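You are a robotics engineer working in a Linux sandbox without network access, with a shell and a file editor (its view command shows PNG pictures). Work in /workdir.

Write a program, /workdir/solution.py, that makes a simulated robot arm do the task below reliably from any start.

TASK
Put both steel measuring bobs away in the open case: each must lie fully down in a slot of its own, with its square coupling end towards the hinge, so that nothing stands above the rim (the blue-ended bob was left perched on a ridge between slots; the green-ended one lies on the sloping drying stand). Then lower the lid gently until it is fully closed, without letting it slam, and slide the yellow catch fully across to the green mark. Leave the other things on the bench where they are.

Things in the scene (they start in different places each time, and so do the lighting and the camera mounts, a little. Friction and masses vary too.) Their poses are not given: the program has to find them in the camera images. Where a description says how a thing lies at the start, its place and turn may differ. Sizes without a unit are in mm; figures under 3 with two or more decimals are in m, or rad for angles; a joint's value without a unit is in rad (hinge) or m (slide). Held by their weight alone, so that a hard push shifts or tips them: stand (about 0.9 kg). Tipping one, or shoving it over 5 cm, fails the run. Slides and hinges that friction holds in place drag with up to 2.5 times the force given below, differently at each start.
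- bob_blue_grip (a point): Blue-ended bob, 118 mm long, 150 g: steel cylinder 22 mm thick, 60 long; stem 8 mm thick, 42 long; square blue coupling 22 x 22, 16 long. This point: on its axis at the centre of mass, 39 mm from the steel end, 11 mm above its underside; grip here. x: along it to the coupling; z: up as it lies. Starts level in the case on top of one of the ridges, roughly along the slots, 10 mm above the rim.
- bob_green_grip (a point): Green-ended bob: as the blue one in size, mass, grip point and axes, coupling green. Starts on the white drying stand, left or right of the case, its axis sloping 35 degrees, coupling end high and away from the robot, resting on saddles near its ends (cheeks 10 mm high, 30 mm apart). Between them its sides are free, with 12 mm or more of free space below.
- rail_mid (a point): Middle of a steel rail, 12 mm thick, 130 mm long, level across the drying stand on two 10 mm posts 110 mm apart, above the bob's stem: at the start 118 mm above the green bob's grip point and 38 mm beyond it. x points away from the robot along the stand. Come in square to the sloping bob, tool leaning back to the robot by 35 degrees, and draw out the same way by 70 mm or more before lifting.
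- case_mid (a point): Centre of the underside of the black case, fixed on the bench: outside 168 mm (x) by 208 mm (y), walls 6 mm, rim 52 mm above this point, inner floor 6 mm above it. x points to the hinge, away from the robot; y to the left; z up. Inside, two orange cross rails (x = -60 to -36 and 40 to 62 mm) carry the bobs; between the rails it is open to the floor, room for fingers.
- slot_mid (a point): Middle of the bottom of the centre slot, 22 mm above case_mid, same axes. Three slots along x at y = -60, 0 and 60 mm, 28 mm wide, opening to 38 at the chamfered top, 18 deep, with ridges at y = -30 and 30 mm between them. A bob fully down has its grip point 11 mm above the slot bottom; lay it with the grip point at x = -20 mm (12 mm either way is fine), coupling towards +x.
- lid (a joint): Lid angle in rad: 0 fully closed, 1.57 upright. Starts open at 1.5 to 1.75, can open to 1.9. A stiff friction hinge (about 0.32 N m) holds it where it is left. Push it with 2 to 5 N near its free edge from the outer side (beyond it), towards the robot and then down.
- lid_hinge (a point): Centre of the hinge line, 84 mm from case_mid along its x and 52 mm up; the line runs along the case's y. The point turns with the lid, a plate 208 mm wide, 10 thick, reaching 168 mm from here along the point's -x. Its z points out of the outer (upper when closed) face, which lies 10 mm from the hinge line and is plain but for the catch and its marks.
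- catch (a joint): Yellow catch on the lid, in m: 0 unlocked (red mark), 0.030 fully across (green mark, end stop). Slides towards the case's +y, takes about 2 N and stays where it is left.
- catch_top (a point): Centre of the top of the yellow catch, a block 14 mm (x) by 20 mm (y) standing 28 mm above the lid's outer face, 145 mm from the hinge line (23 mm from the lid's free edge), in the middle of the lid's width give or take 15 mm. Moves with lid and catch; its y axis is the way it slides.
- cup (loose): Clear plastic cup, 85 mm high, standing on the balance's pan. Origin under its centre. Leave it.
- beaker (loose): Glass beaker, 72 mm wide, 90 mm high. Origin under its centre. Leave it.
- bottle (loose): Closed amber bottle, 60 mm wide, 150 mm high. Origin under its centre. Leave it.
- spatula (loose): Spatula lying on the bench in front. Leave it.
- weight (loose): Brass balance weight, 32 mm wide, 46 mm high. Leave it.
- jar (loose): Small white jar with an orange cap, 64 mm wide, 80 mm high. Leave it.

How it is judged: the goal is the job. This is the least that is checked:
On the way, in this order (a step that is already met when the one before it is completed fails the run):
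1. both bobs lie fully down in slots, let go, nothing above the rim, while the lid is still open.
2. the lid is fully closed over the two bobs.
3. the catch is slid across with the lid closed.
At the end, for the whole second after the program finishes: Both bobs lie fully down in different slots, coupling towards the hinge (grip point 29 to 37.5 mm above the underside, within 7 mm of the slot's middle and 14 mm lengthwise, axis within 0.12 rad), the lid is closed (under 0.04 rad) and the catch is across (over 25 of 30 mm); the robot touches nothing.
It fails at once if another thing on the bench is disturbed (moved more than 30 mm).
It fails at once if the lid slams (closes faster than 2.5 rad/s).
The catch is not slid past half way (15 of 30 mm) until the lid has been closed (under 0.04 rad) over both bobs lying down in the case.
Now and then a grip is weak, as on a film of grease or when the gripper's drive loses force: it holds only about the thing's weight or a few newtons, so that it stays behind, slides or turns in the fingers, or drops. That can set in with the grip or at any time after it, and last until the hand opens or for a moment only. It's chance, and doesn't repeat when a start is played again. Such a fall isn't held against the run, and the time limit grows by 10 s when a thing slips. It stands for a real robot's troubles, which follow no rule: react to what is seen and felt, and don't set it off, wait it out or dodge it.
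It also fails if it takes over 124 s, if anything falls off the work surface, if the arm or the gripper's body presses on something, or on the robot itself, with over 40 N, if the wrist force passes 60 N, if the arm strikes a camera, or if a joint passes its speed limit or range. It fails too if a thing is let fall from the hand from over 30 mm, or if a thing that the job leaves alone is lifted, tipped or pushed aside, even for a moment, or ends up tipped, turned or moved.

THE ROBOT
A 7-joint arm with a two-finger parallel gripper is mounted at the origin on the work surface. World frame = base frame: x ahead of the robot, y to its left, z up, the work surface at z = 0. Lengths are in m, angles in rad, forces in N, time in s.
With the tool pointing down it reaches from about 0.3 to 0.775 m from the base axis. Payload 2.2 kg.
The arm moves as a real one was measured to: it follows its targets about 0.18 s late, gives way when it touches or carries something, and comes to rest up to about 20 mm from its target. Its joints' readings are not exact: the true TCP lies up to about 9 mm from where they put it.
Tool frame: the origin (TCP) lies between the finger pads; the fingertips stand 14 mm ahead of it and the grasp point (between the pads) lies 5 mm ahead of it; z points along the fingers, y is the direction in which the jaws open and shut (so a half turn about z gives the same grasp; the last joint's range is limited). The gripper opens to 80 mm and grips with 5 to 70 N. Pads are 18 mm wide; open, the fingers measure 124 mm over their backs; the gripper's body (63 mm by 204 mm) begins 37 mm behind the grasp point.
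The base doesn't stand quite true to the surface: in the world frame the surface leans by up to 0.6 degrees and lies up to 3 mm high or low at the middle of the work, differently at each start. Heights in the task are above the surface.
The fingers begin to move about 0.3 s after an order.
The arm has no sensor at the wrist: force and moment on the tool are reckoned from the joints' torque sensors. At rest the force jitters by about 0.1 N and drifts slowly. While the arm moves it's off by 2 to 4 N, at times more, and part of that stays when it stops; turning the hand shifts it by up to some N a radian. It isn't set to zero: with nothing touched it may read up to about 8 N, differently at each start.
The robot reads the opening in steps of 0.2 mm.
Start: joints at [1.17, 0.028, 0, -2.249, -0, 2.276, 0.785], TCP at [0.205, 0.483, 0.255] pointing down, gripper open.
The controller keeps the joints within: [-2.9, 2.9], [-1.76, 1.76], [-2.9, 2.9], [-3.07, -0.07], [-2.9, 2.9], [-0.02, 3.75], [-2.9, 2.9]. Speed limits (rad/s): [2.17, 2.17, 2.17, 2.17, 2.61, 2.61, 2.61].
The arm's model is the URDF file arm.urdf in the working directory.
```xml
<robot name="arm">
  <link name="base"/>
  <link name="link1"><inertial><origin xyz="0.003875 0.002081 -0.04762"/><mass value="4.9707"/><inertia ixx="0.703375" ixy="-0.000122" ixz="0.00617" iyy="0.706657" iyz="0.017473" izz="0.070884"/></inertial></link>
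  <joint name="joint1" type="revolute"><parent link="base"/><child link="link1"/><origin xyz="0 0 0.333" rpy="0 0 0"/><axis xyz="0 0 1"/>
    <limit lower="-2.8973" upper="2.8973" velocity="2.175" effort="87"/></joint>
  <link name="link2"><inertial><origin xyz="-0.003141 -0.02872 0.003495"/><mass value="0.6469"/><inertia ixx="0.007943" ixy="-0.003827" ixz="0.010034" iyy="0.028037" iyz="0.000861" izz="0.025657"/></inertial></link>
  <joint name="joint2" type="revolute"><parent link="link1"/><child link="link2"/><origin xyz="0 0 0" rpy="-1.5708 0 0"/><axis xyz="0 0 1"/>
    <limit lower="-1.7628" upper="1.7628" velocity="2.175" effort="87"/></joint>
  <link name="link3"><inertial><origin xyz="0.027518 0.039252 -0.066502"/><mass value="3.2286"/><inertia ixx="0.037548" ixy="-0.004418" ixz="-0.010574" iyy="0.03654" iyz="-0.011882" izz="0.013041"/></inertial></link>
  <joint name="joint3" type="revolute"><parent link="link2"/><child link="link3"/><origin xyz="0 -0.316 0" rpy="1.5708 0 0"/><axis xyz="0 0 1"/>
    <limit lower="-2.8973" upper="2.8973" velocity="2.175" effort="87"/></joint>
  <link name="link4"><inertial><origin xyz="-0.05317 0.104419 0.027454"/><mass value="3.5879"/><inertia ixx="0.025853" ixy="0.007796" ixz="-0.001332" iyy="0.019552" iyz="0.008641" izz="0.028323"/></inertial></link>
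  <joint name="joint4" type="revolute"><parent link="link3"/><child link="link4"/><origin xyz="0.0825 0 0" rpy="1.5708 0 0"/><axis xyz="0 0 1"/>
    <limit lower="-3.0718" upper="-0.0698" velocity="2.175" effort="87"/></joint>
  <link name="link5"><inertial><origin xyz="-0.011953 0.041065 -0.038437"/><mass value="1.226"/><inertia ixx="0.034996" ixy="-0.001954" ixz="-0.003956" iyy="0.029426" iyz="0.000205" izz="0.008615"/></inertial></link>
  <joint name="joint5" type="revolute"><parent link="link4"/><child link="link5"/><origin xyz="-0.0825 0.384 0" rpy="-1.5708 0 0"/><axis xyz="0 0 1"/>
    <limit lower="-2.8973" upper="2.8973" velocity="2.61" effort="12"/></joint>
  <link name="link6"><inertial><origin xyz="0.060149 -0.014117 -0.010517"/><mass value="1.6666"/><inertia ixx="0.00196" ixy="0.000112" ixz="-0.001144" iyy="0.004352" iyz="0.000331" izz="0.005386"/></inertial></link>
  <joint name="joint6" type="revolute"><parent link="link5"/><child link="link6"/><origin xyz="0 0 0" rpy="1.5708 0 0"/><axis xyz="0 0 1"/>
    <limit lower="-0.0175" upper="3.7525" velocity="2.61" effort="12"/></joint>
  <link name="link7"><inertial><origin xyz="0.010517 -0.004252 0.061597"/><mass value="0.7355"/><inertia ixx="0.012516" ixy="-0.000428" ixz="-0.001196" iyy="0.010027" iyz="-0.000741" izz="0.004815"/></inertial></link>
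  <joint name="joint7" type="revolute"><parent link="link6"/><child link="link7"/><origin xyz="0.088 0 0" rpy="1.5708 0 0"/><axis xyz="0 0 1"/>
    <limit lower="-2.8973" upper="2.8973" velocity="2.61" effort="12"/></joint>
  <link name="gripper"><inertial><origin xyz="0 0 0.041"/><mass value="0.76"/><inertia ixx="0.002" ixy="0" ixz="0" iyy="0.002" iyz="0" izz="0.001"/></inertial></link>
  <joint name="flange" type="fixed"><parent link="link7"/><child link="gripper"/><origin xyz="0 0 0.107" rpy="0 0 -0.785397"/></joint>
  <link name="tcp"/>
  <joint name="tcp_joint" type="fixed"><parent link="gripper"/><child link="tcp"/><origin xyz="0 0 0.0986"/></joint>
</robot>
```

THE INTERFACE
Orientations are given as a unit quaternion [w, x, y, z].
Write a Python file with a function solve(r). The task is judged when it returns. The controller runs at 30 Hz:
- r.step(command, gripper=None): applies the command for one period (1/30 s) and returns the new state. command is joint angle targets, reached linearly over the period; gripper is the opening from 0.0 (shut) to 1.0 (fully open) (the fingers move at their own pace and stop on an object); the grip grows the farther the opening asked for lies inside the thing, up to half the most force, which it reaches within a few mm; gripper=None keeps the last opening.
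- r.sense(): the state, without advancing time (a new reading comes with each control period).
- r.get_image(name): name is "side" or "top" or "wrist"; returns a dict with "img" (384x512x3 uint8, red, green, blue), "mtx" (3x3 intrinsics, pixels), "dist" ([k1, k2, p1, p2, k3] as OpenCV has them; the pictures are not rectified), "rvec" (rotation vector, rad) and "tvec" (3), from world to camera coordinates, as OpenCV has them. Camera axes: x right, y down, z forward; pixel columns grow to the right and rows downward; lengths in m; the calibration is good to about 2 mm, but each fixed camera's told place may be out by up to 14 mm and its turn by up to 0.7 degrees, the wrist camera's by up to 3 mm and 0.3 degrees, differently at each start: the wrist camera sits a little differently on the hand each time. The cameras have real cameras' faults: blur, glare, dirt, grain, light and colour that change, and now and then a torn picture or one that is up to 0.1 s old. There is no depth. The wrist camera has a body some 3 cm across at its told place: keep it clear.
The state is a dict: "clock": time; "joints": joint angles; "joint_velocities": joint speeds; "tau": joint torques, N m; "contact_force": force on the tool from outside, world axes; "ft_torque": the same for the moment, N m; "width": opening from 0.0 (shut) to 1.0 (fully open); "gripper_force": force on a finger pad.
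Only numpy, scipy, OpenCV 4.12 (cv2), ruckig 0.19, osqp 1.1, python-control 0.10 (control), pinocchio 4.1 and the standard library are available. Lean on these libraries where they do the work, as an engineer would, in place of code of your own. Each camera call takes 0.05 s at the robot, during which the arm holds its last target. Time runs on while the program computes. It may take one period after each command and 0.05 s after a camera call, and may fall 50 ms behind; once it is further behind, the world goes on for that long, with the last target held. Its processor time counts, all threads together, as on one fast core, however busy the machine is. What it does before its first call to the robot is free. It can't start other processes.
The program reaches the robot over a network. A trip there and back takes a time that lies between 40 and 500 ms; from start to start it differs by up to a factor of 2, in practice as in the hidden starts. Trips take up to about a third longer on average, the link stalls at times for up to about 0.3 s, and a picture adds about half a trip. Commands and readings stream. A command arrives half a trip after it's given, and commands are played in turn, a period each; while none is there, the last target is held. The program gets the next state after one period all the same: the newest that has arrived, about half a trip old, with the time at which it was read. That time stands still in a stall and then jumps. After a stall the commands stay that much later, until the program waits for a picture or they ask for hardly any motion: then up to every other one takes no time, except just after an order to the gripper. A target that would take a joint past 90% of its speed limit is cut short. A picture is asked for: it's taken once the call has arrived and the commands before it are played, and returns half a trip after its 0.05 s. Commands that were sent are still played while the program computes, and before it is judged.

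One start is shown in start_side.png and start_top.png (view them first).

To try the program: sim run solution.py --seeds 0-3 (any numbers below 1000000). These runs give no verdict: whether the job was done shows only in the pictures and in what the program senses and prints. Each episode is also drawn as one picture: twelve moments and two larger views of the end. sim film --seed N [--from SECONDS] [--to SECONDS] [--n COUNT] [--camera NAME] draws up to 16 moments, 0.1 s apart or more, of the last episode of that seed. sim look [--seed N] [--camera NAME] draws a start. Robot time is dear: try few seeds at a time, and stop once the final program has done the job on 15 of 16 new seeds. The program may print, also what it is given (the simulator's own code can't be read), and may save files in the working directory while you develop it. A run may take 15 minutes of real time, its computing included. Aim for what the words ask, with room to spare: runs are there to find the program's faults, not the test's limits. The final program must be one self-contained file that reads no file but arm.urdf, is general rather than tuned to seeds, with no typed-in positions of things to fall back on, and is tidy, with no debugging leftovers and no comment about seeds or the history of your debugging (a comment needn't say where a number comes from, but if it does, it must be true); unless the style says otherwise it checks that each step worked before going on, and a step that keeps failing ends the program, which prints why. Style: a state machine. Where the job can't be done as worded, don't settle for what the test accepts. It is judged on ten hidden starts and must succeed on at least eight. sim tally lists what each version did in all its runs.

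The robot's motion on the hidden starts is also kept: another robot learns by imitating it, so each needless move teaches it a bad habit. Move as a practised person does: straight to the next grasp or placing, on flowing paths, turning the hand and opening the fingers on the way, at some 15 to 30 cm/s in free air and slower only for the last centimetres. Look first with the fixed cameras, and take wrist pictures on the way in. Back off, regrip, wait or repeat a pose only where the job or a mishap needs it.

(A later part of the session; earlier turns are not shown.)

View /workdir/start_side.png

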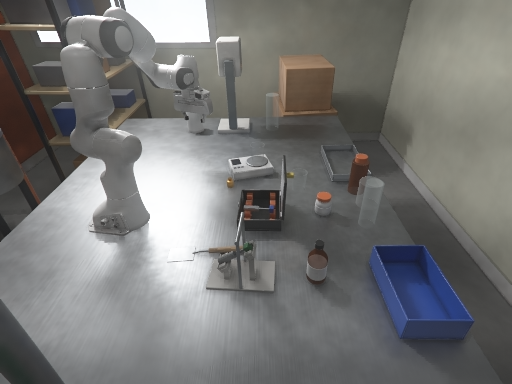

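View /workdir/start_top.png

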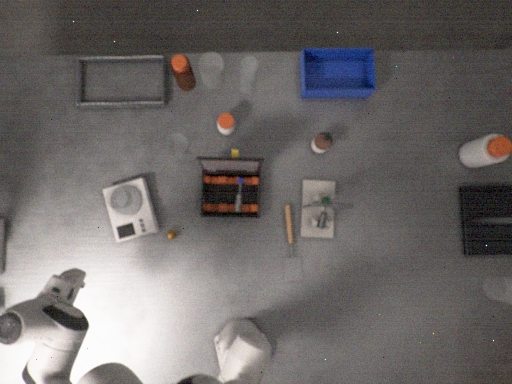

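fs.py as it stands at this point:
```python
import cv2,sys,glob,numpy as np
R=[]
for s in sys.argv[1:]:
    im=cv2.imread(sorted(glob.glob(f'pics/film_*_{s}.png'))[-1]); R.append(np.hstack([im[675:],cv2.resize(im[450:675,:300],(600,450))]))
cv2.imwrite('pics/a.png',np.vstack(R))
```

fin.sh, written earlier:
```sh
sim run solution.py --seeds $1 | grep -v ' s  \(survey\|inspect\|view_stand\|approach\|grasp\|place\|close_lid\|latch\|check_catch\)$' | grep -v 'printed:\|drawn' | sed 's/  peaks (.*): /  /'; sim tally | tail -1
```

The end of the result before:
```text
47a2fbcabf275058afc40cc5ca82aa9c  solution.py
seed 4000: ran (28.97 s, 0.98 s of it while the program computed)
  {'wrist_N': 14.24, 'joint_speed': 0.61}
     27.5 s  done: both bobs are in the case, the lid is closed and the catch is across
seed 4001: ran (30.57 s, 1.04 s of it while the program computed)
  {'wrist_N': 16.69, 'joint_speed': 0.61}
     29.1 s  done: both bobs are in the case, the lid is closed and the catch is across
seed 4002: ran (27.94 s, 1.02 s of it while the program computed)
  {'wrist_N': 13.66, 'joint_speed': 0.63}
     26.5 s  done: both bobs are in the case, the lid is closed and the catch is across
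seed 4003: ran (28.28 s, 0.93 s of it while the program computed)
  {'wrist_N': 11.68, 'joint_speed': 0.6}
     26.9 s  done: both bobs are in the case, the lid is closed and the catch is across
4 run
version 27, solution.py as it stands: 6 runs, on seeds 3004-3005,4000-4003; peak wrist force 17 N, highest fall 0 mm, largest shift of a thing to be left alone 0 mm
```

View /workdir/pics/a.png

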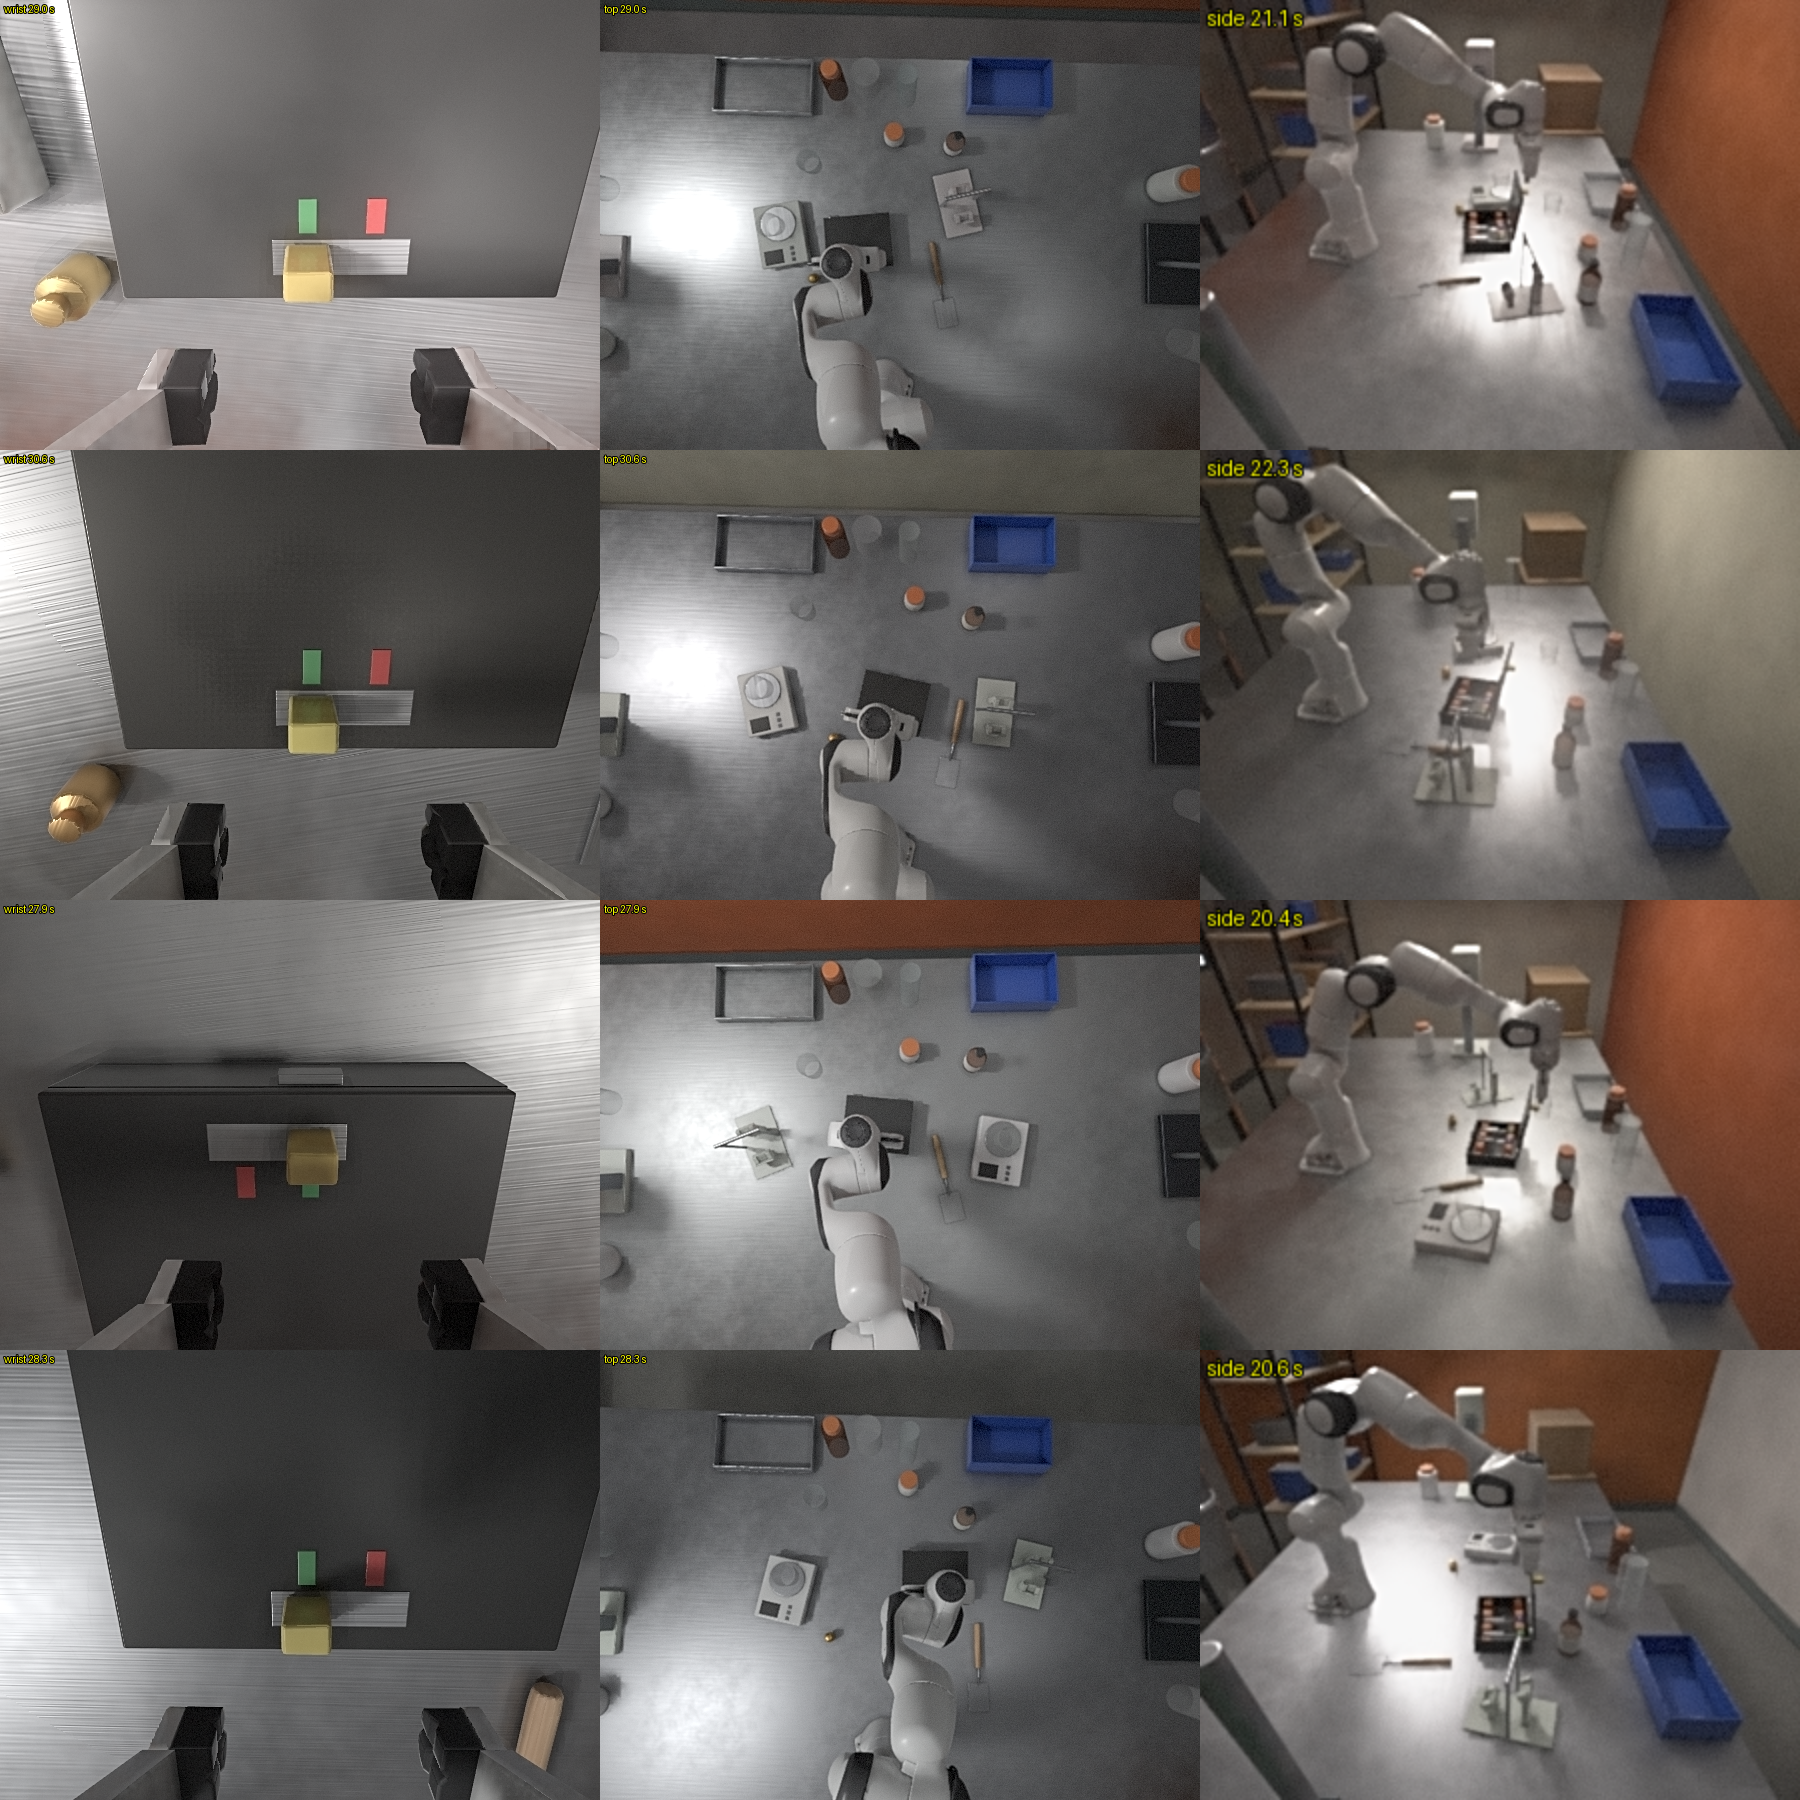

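```bash
cd /workdir && sh fin.sh 4004-4007; python3 fs.py 4004 4005 4006 4007
```

View /workdir/pics/a.png

```text
seed 4004: ran (28.89 s, 0.74 s of it while the program computed)
  {'wrist_N': 9.66, 'joint_speed': 0.61}
     27.5 s  done: both bobs are in the case, the lid is closed and the catch is across
seed 4005: ran (29.92 s, 0.92 s of it while the program computed)
  {'wrist_N': 14.18, 'joint_speed': 0.62}
     28.5 s  done: both bobs are in the case, the lid is closed and the catch is across
seed 4006: ran (28.7 s, 1.07 s of it while the program computed)
  {'wrist_N': 14.59, 'joint_speed': 0.61}
     27.3 s  done: both bobs are in the case, the lid is closed and the catch is across
seed 4007: ran (28.96 s, 0.78 s of it while the program computed)
  {'wrist_N': 13.35, 'joint_speed': 0.61}
     27.6 s  done: both bobs are in the case, the lid is closed and the catch is across
4 run
version 27, solution.py as it stands: 10 runs, on seeds 3004-3005,4000-4007; peak wrist force 17 N, highest fall 0 mm, largest shift of a thing to be left alone 0 mm
```

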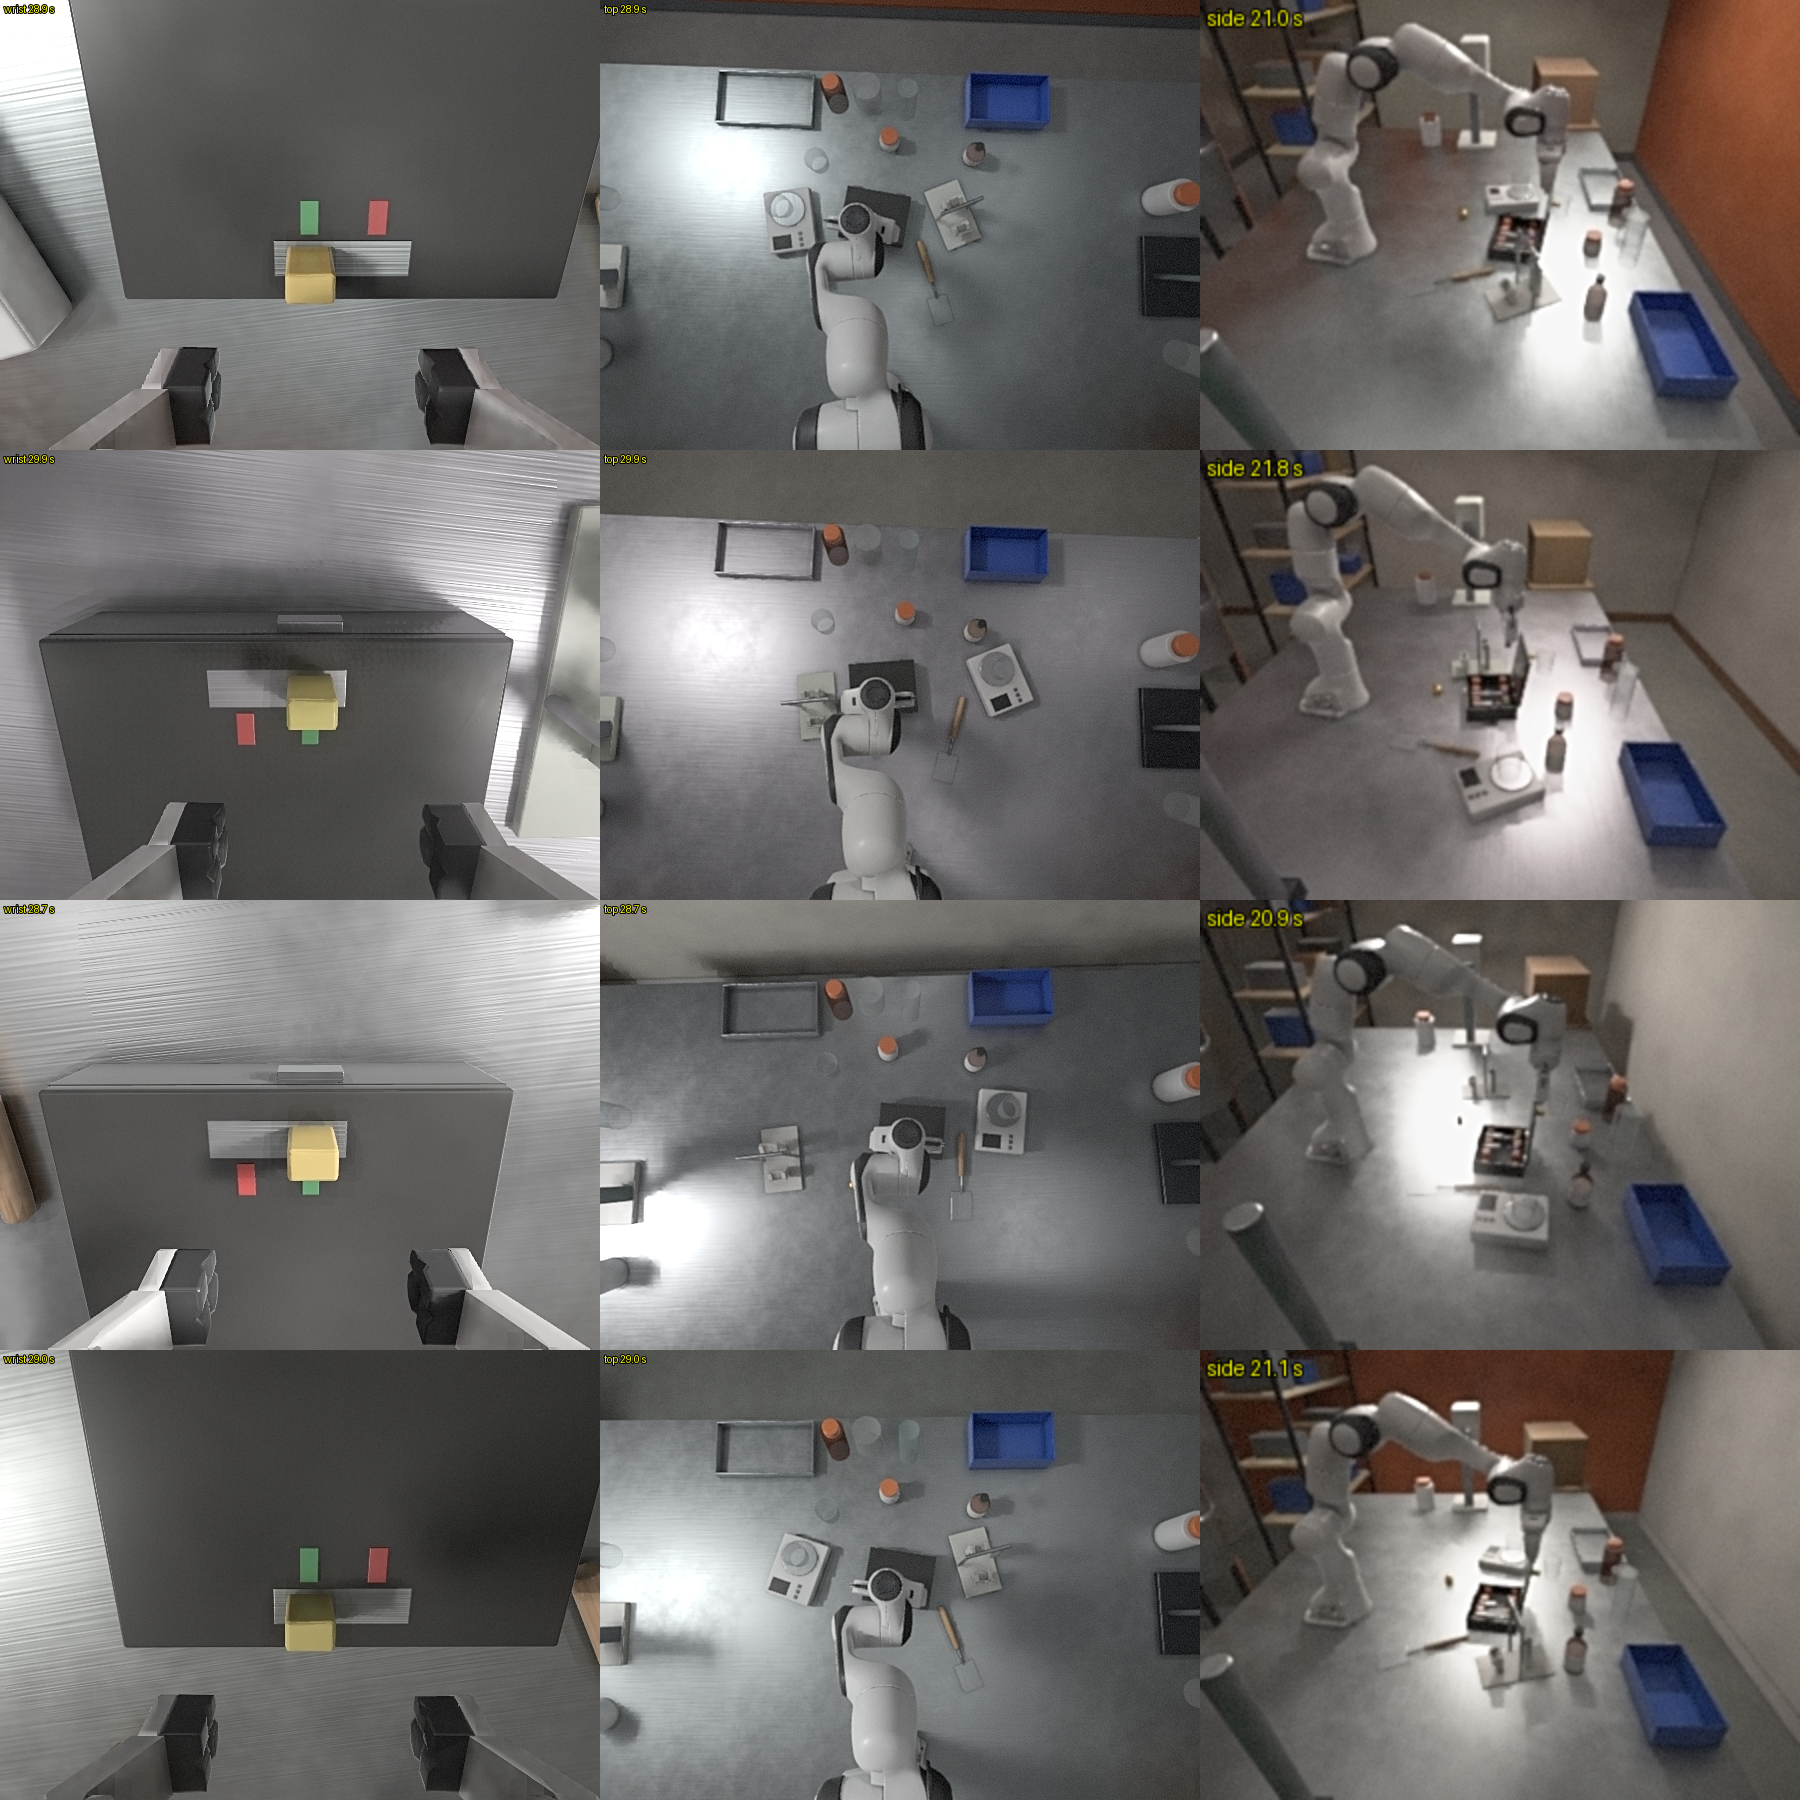

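```bash
cd /workdir && sh fin.sh 4008-4011; python3 fs.py 4008 4009 4010 4011
```

View /workdir/pics/a.png

```text
seed 4008: ran (28.9 s, 0.79 s of it while the program computed)
  {'wrist_N': 13.92, 'joint_speed': 0.6}
     27.4 s  done: both bobs are in the case, the lid is closed and the catch is across
seed 4009: ran (28.16 s, 0.87 s of it while the program computed)
  {'wrist_N': 10.3, 'joint_speed': 0.61}
     26.7 s  done: both bobs are in the case, the lid is closed and the catch is across
seed 4010: ran (30.18 s, 0.76 s of it while the program computed)
  {'wrist_N': 12.62, 'joint_speed': 0.61}
     28.7 s  done: both bobs are in the case, the lid is closed and the catch is across
seed 4011: ran (28.97 s, 0.83 s of it while the program computed)
  {'wrist_N': 11.73, 'joint_speed': 0.61}
     27.6 s  done: both bobs are in the case, the lid is closed and the catch is across
4 run
version 27, solution.py as it stands: 14 runs, on seeds 3004-3005,4000-4011; peak wrist force 17 N, highest fall 0 mm, largest shift of a thing to be left alone 0 mm
```

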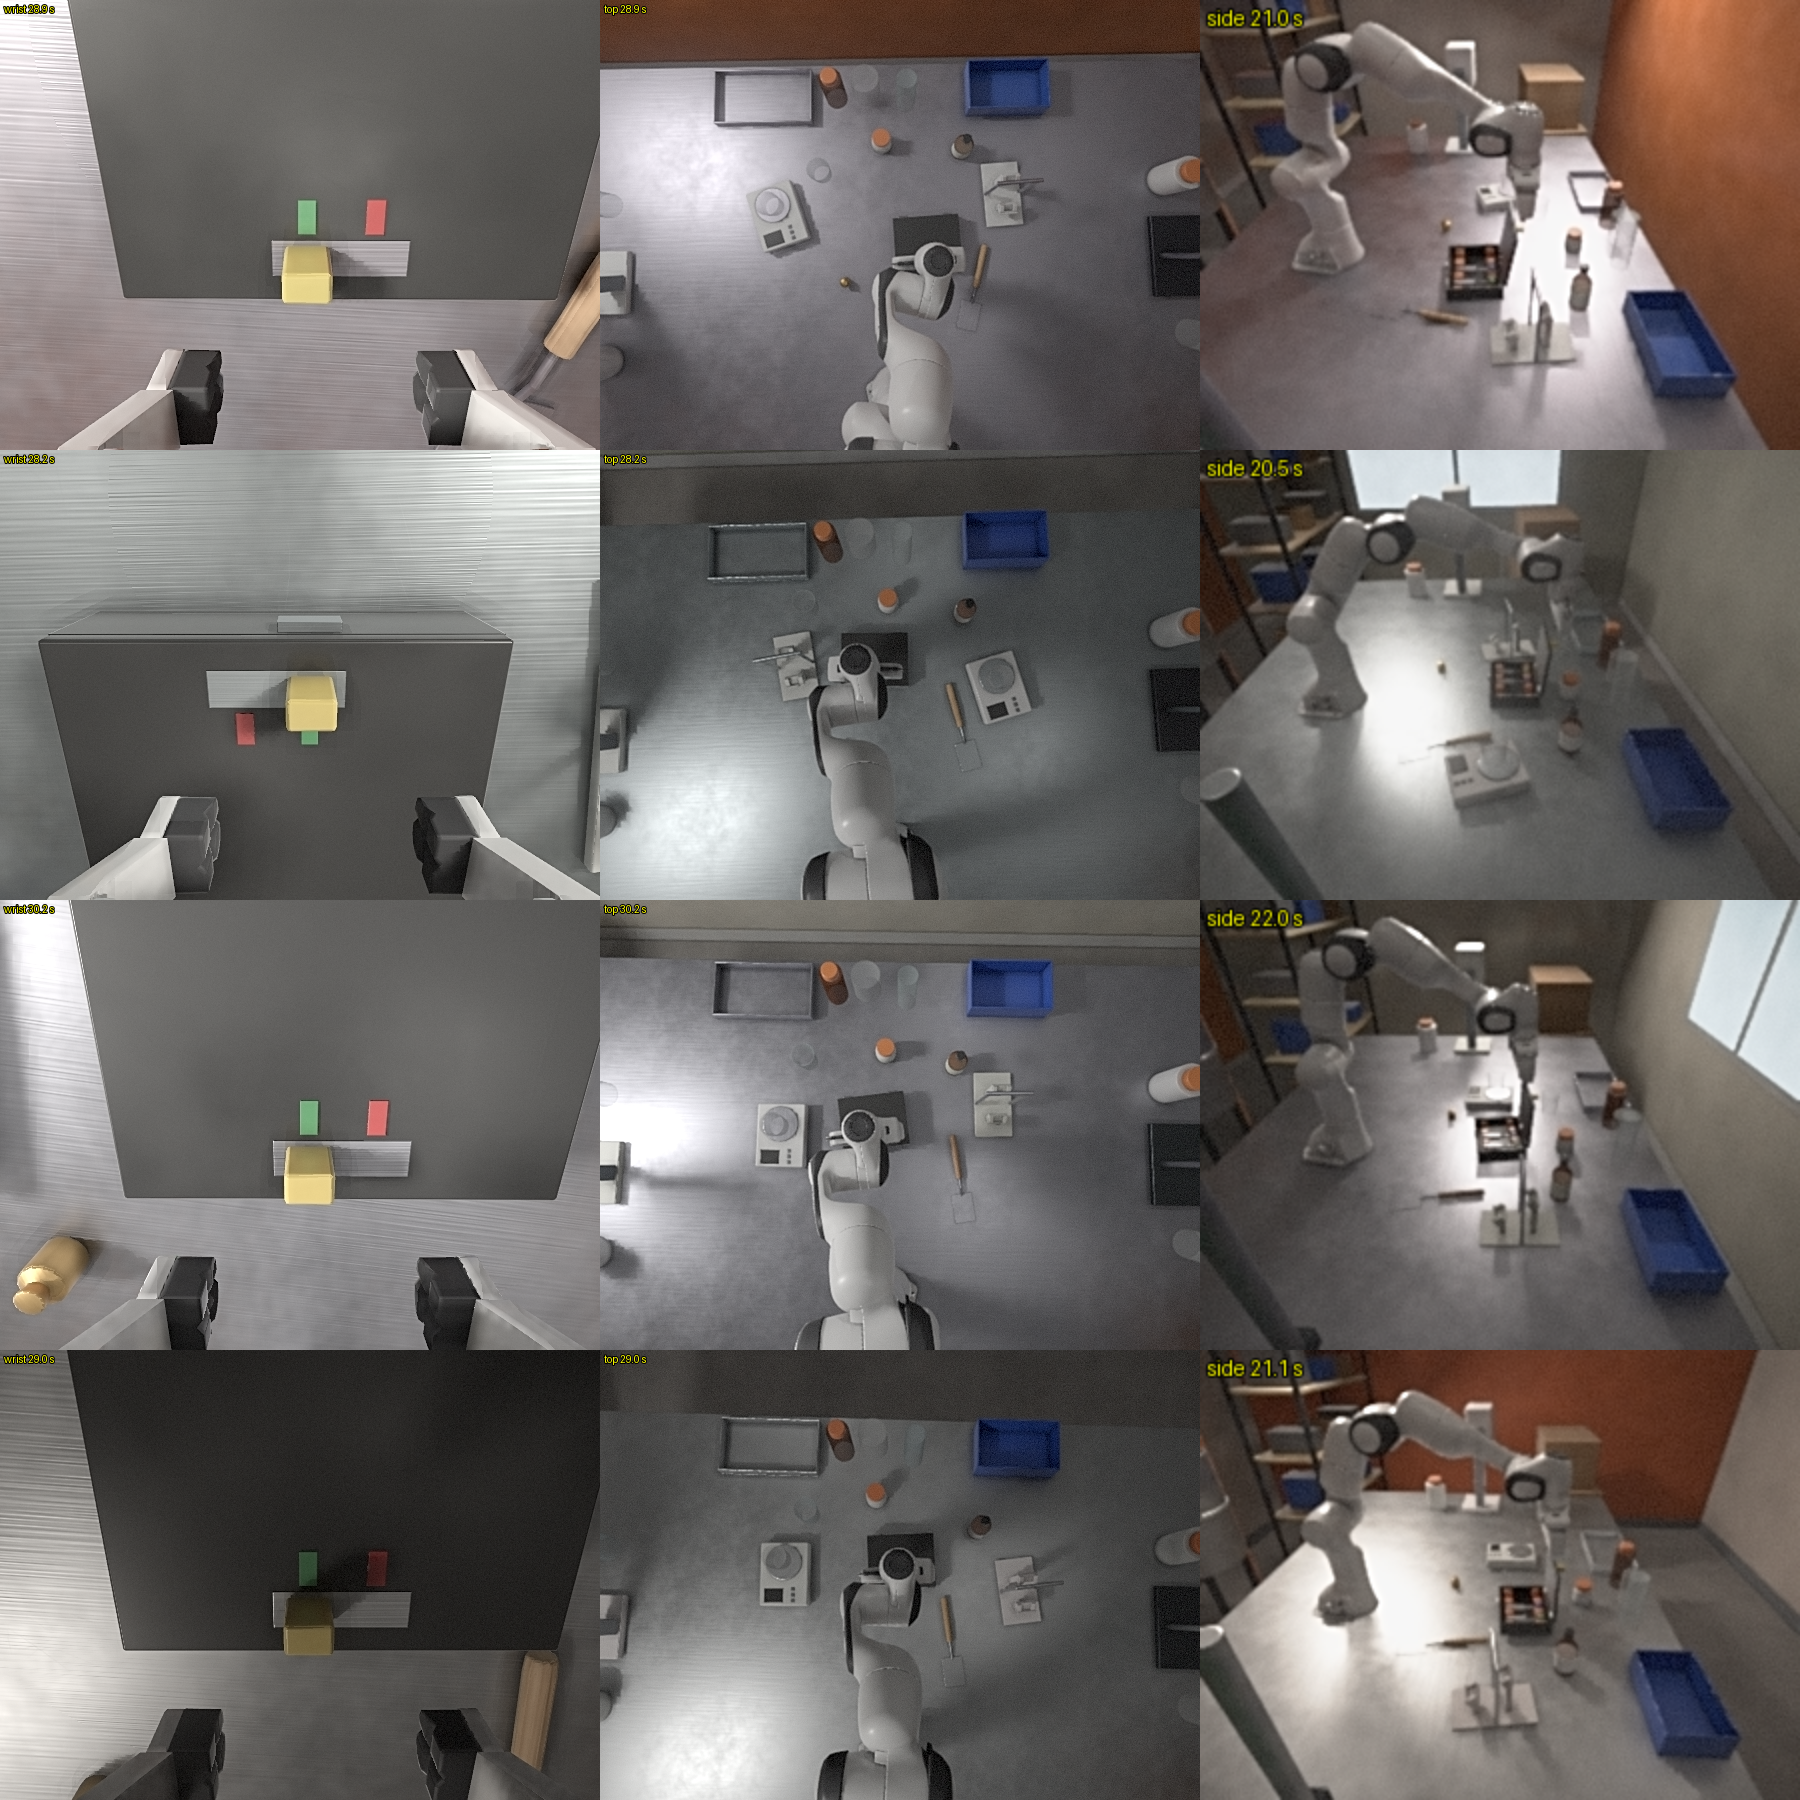

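```bash
cd /workdir && sh fin.sh 4012-4015; python3 fs.py 4012 4013 4014 4015
```

View /workdir/pics/a.png

```text
seed 4012: ran (29.84 s, 0.98 s of it while the program computed)
  {'wrist_N': 17.78, 'joint_speed': 0.6}
     28.4 s  done: both bobs are in the case, the lid is closed and the catch is across
seed 4013: ran (28.84 s, 0.96 s of it while the program computed)
  {'wrist_N': 13.45, 'joint_speed': 0.61}
     27.4 s  done: both bobs are in the case, the lid is closed and the catch is across
seed 4014: ran (28.3 s, 0.87 s of it while the program computed)
  {'wrist_N': 13.54, 'joint_speed': 0.61}
     26.9 s  done: both bobs are in the case, the lid is closed and the catch is across
seed 4015: ran (28.23 s, 0.76 s of it while the program computed)
  {'wrist_N': 12.76, 'joint_speed': 0.61}
     26.8 s  done: both bobs are in the case, the lid is closed and the catch is across
4 run
version 27, solution.py as it stands: 18 runs, on seeds 3004-3005,4000-4015; peak wrist force 18 N, highest fall 0 mm, largest shift of a thing to be left alone 0 mm
```

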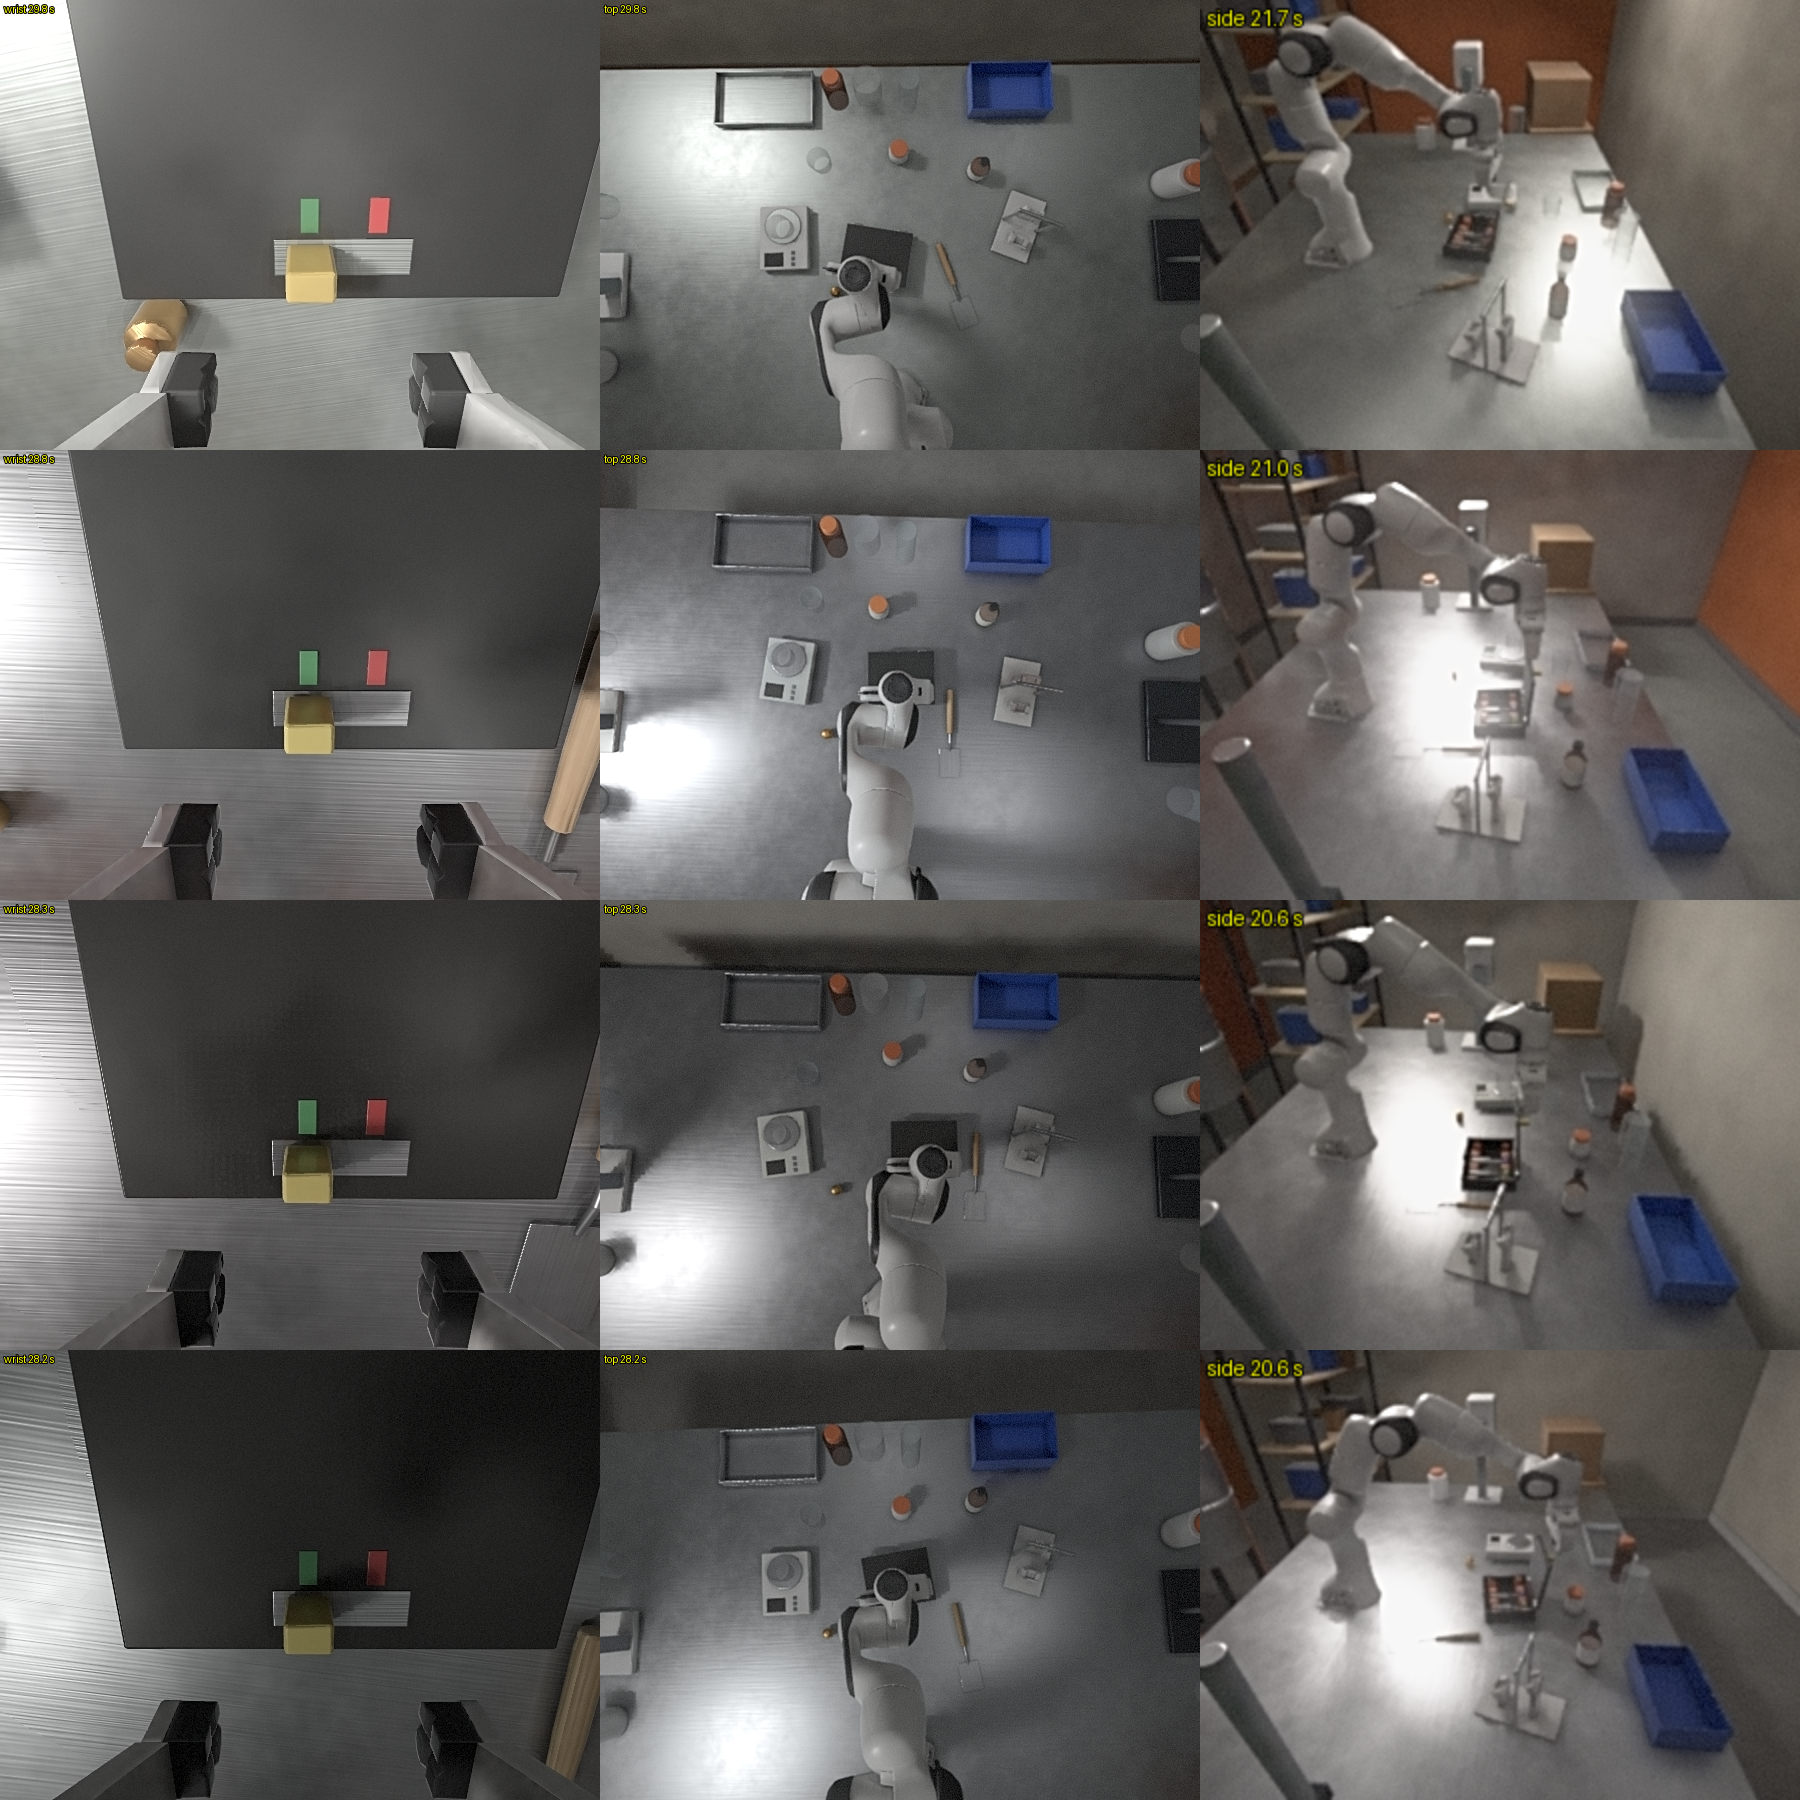

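```bash
cd /workdir && python3 - <<'E'
import subprocess,cv2,numpy as np
T=[27.5,29.1,26.5,26.9,27.5,28.5,27.3,27.6,27.4,26.7,28.7,27.6,28.4,27.4,26.9,26.8]; R=[]
for i,t in enumerate(T):
    o=subprocess.run(f'sim film --seed {4000+i} --from {t-8.2:.1f} --to {t-8.1:.1f} --n 2 --camera wrist',shell=True,capture_output=True,text=True).stdout
    im=cv2.imread(o.split()[-1]); h=im.shape[0]; R.append(cv2.resize(im[:,:h*4//3],(440,330)))
cv2.imwrite('pics/a.png',np.vstack([np.hstack(R[i:i+4]) for i in range(0,16,4)]))
E
md5sum solution.py; grep -c DBG solution.py; grep -n "open(\|seed" solution.py; sim tally | tail -16
```

View /workdir/pics/a.png

```text
47a2fbcabf275058afc40cc5ca82aa9c  solution.py
0
versions 1-15: 53 runs
version 16, devi.py: 1 runs, on seeds 26; peak wrist force 13 N, highest fall 4 mm, largest shift of a thing to be left alone 12 mm
version 17, devi.py: 1 runs, on seeds 29; peak wrist force 15 N, highest fall 26 mm, largest shift of a thing to be left alone 0 mm
version 18, devi.py: 2 runs, on seeds 26,30; peak wrist force 14 N, highest fall 0 mm, largest shift of a thing to be left alone 17 mm
version 19, devi.py: 1 runs, on seeds 31; peak wrist force 3 N, highest fall 0 mm, largest shift of a thing to be left alone 0 mm
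version 20, devi.py: 1 runs, on seeds 26; peak wrist force 38 N, highest fall 0 mm, largest shift of a thing to be left alone 0 mm
version 21, devi.py: 1 runs, on seeds 31; peak wrist force 13 N, highest fall 0 mm, largest shift of a thing to be left alone 2 mm
version 22, solution.py: 4 runs, on seeds 1000-1003; peak wrist force 15 N, highest fall 0 mm, largest shift of a thing to be left alone 0 mm
version 23, dev.py: 1 runs, on seeds 1001; peak wrist force 16 N, highest fall 0 mm, largest shift of a thing to be left alone 0 mm
version 24, solution.py: 4 runs, on seeds 2000-2003; peak wrist force 15 N, highest fall 7 mm, largest shift of a thing to be left alone 2 mm
version 25, solution.py: 8 runs, on seeds 3000-3007; peak wrist force 19 N, highest fall 0 mm, largest shift of a thing to be left alone 0 mm
version 26, dev.py: 2 runs, on seeds 3004-3005; peak wrist force 19 N, highest fall 0 mm, largest shift of a thing to be left alone 0 mm
version 27, solution.py as it stands: 18 runs, on seeds 3004-3005,4000-4015; peak wrist force 18 N, highest fall 0 mm, largest shift of a thing to be left alone 0 mm
```

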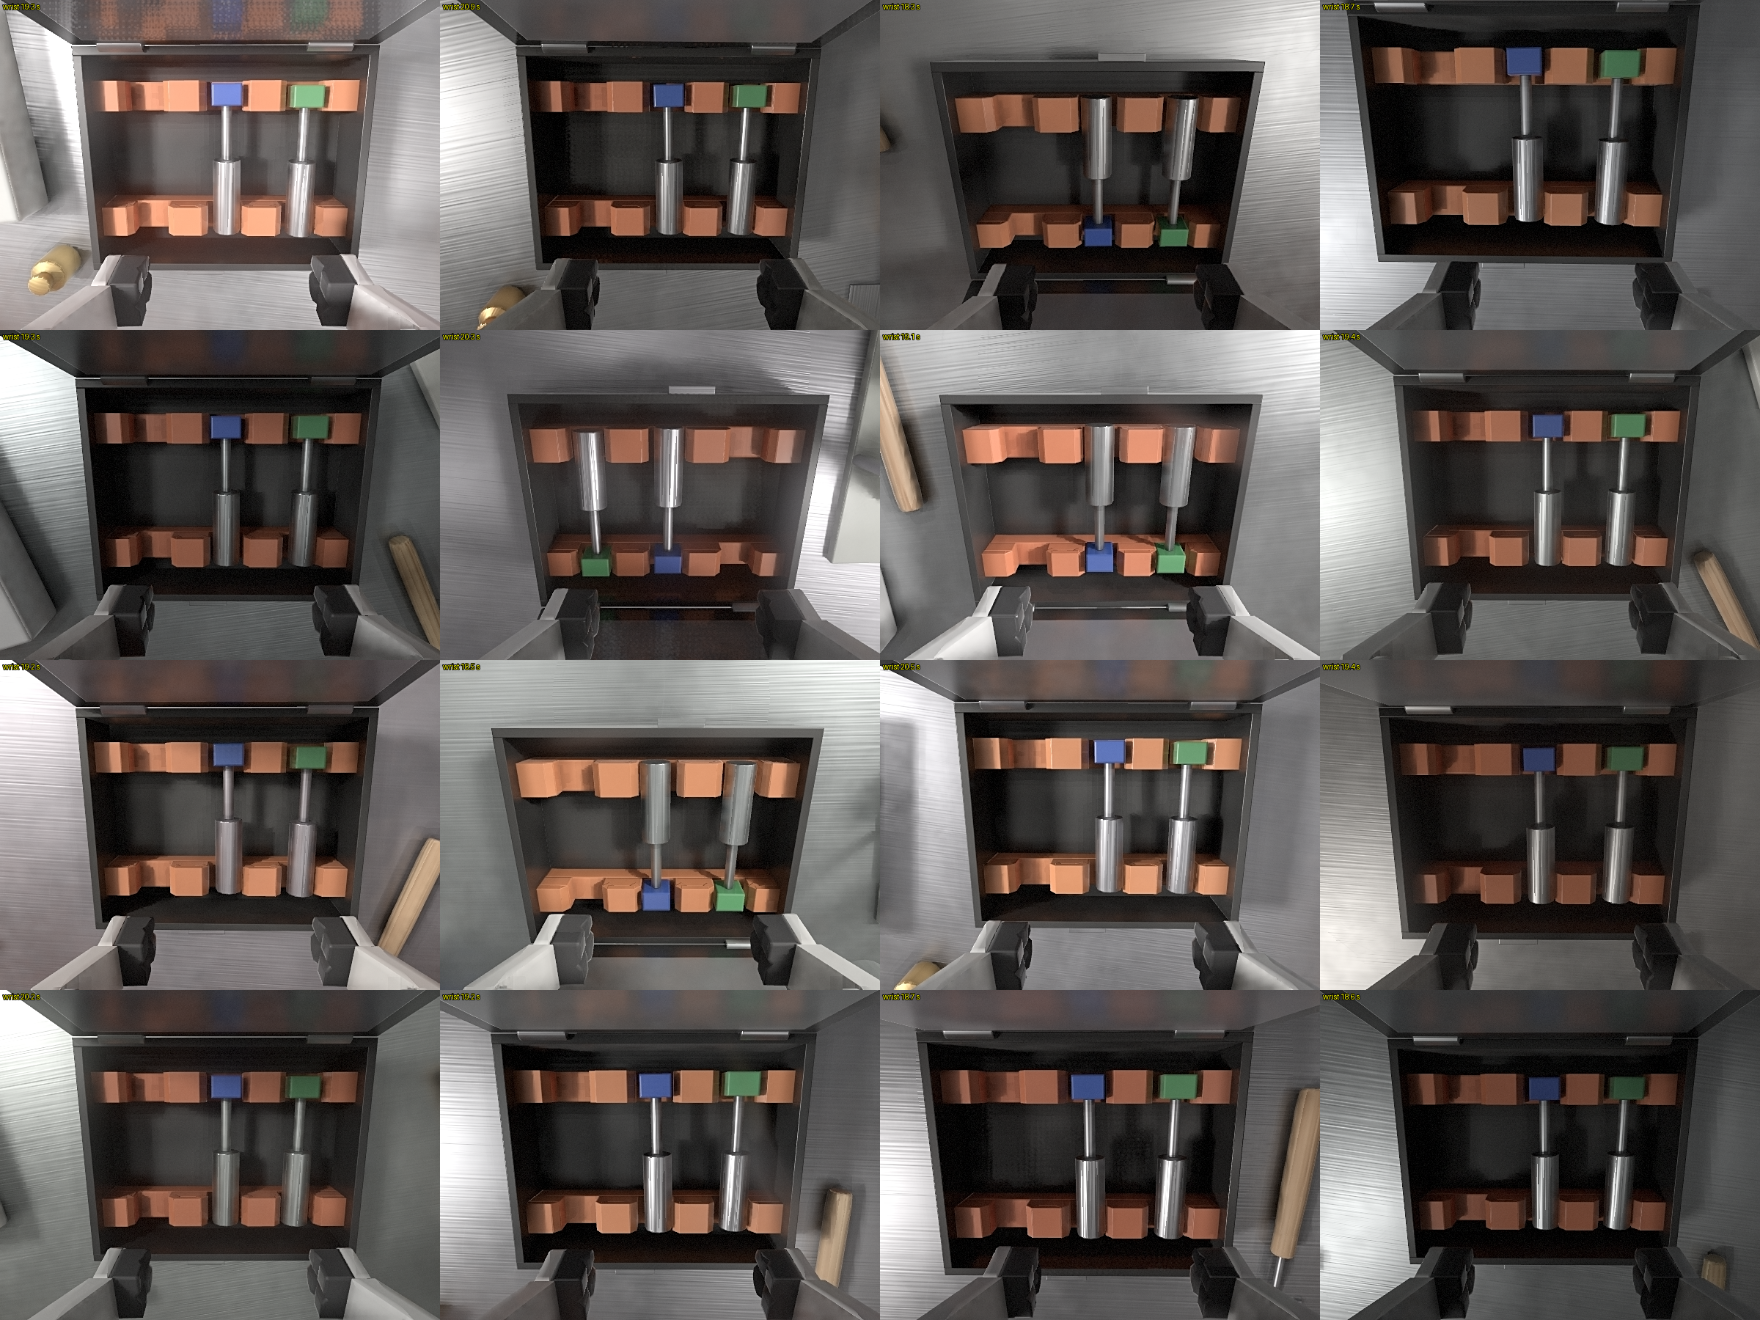

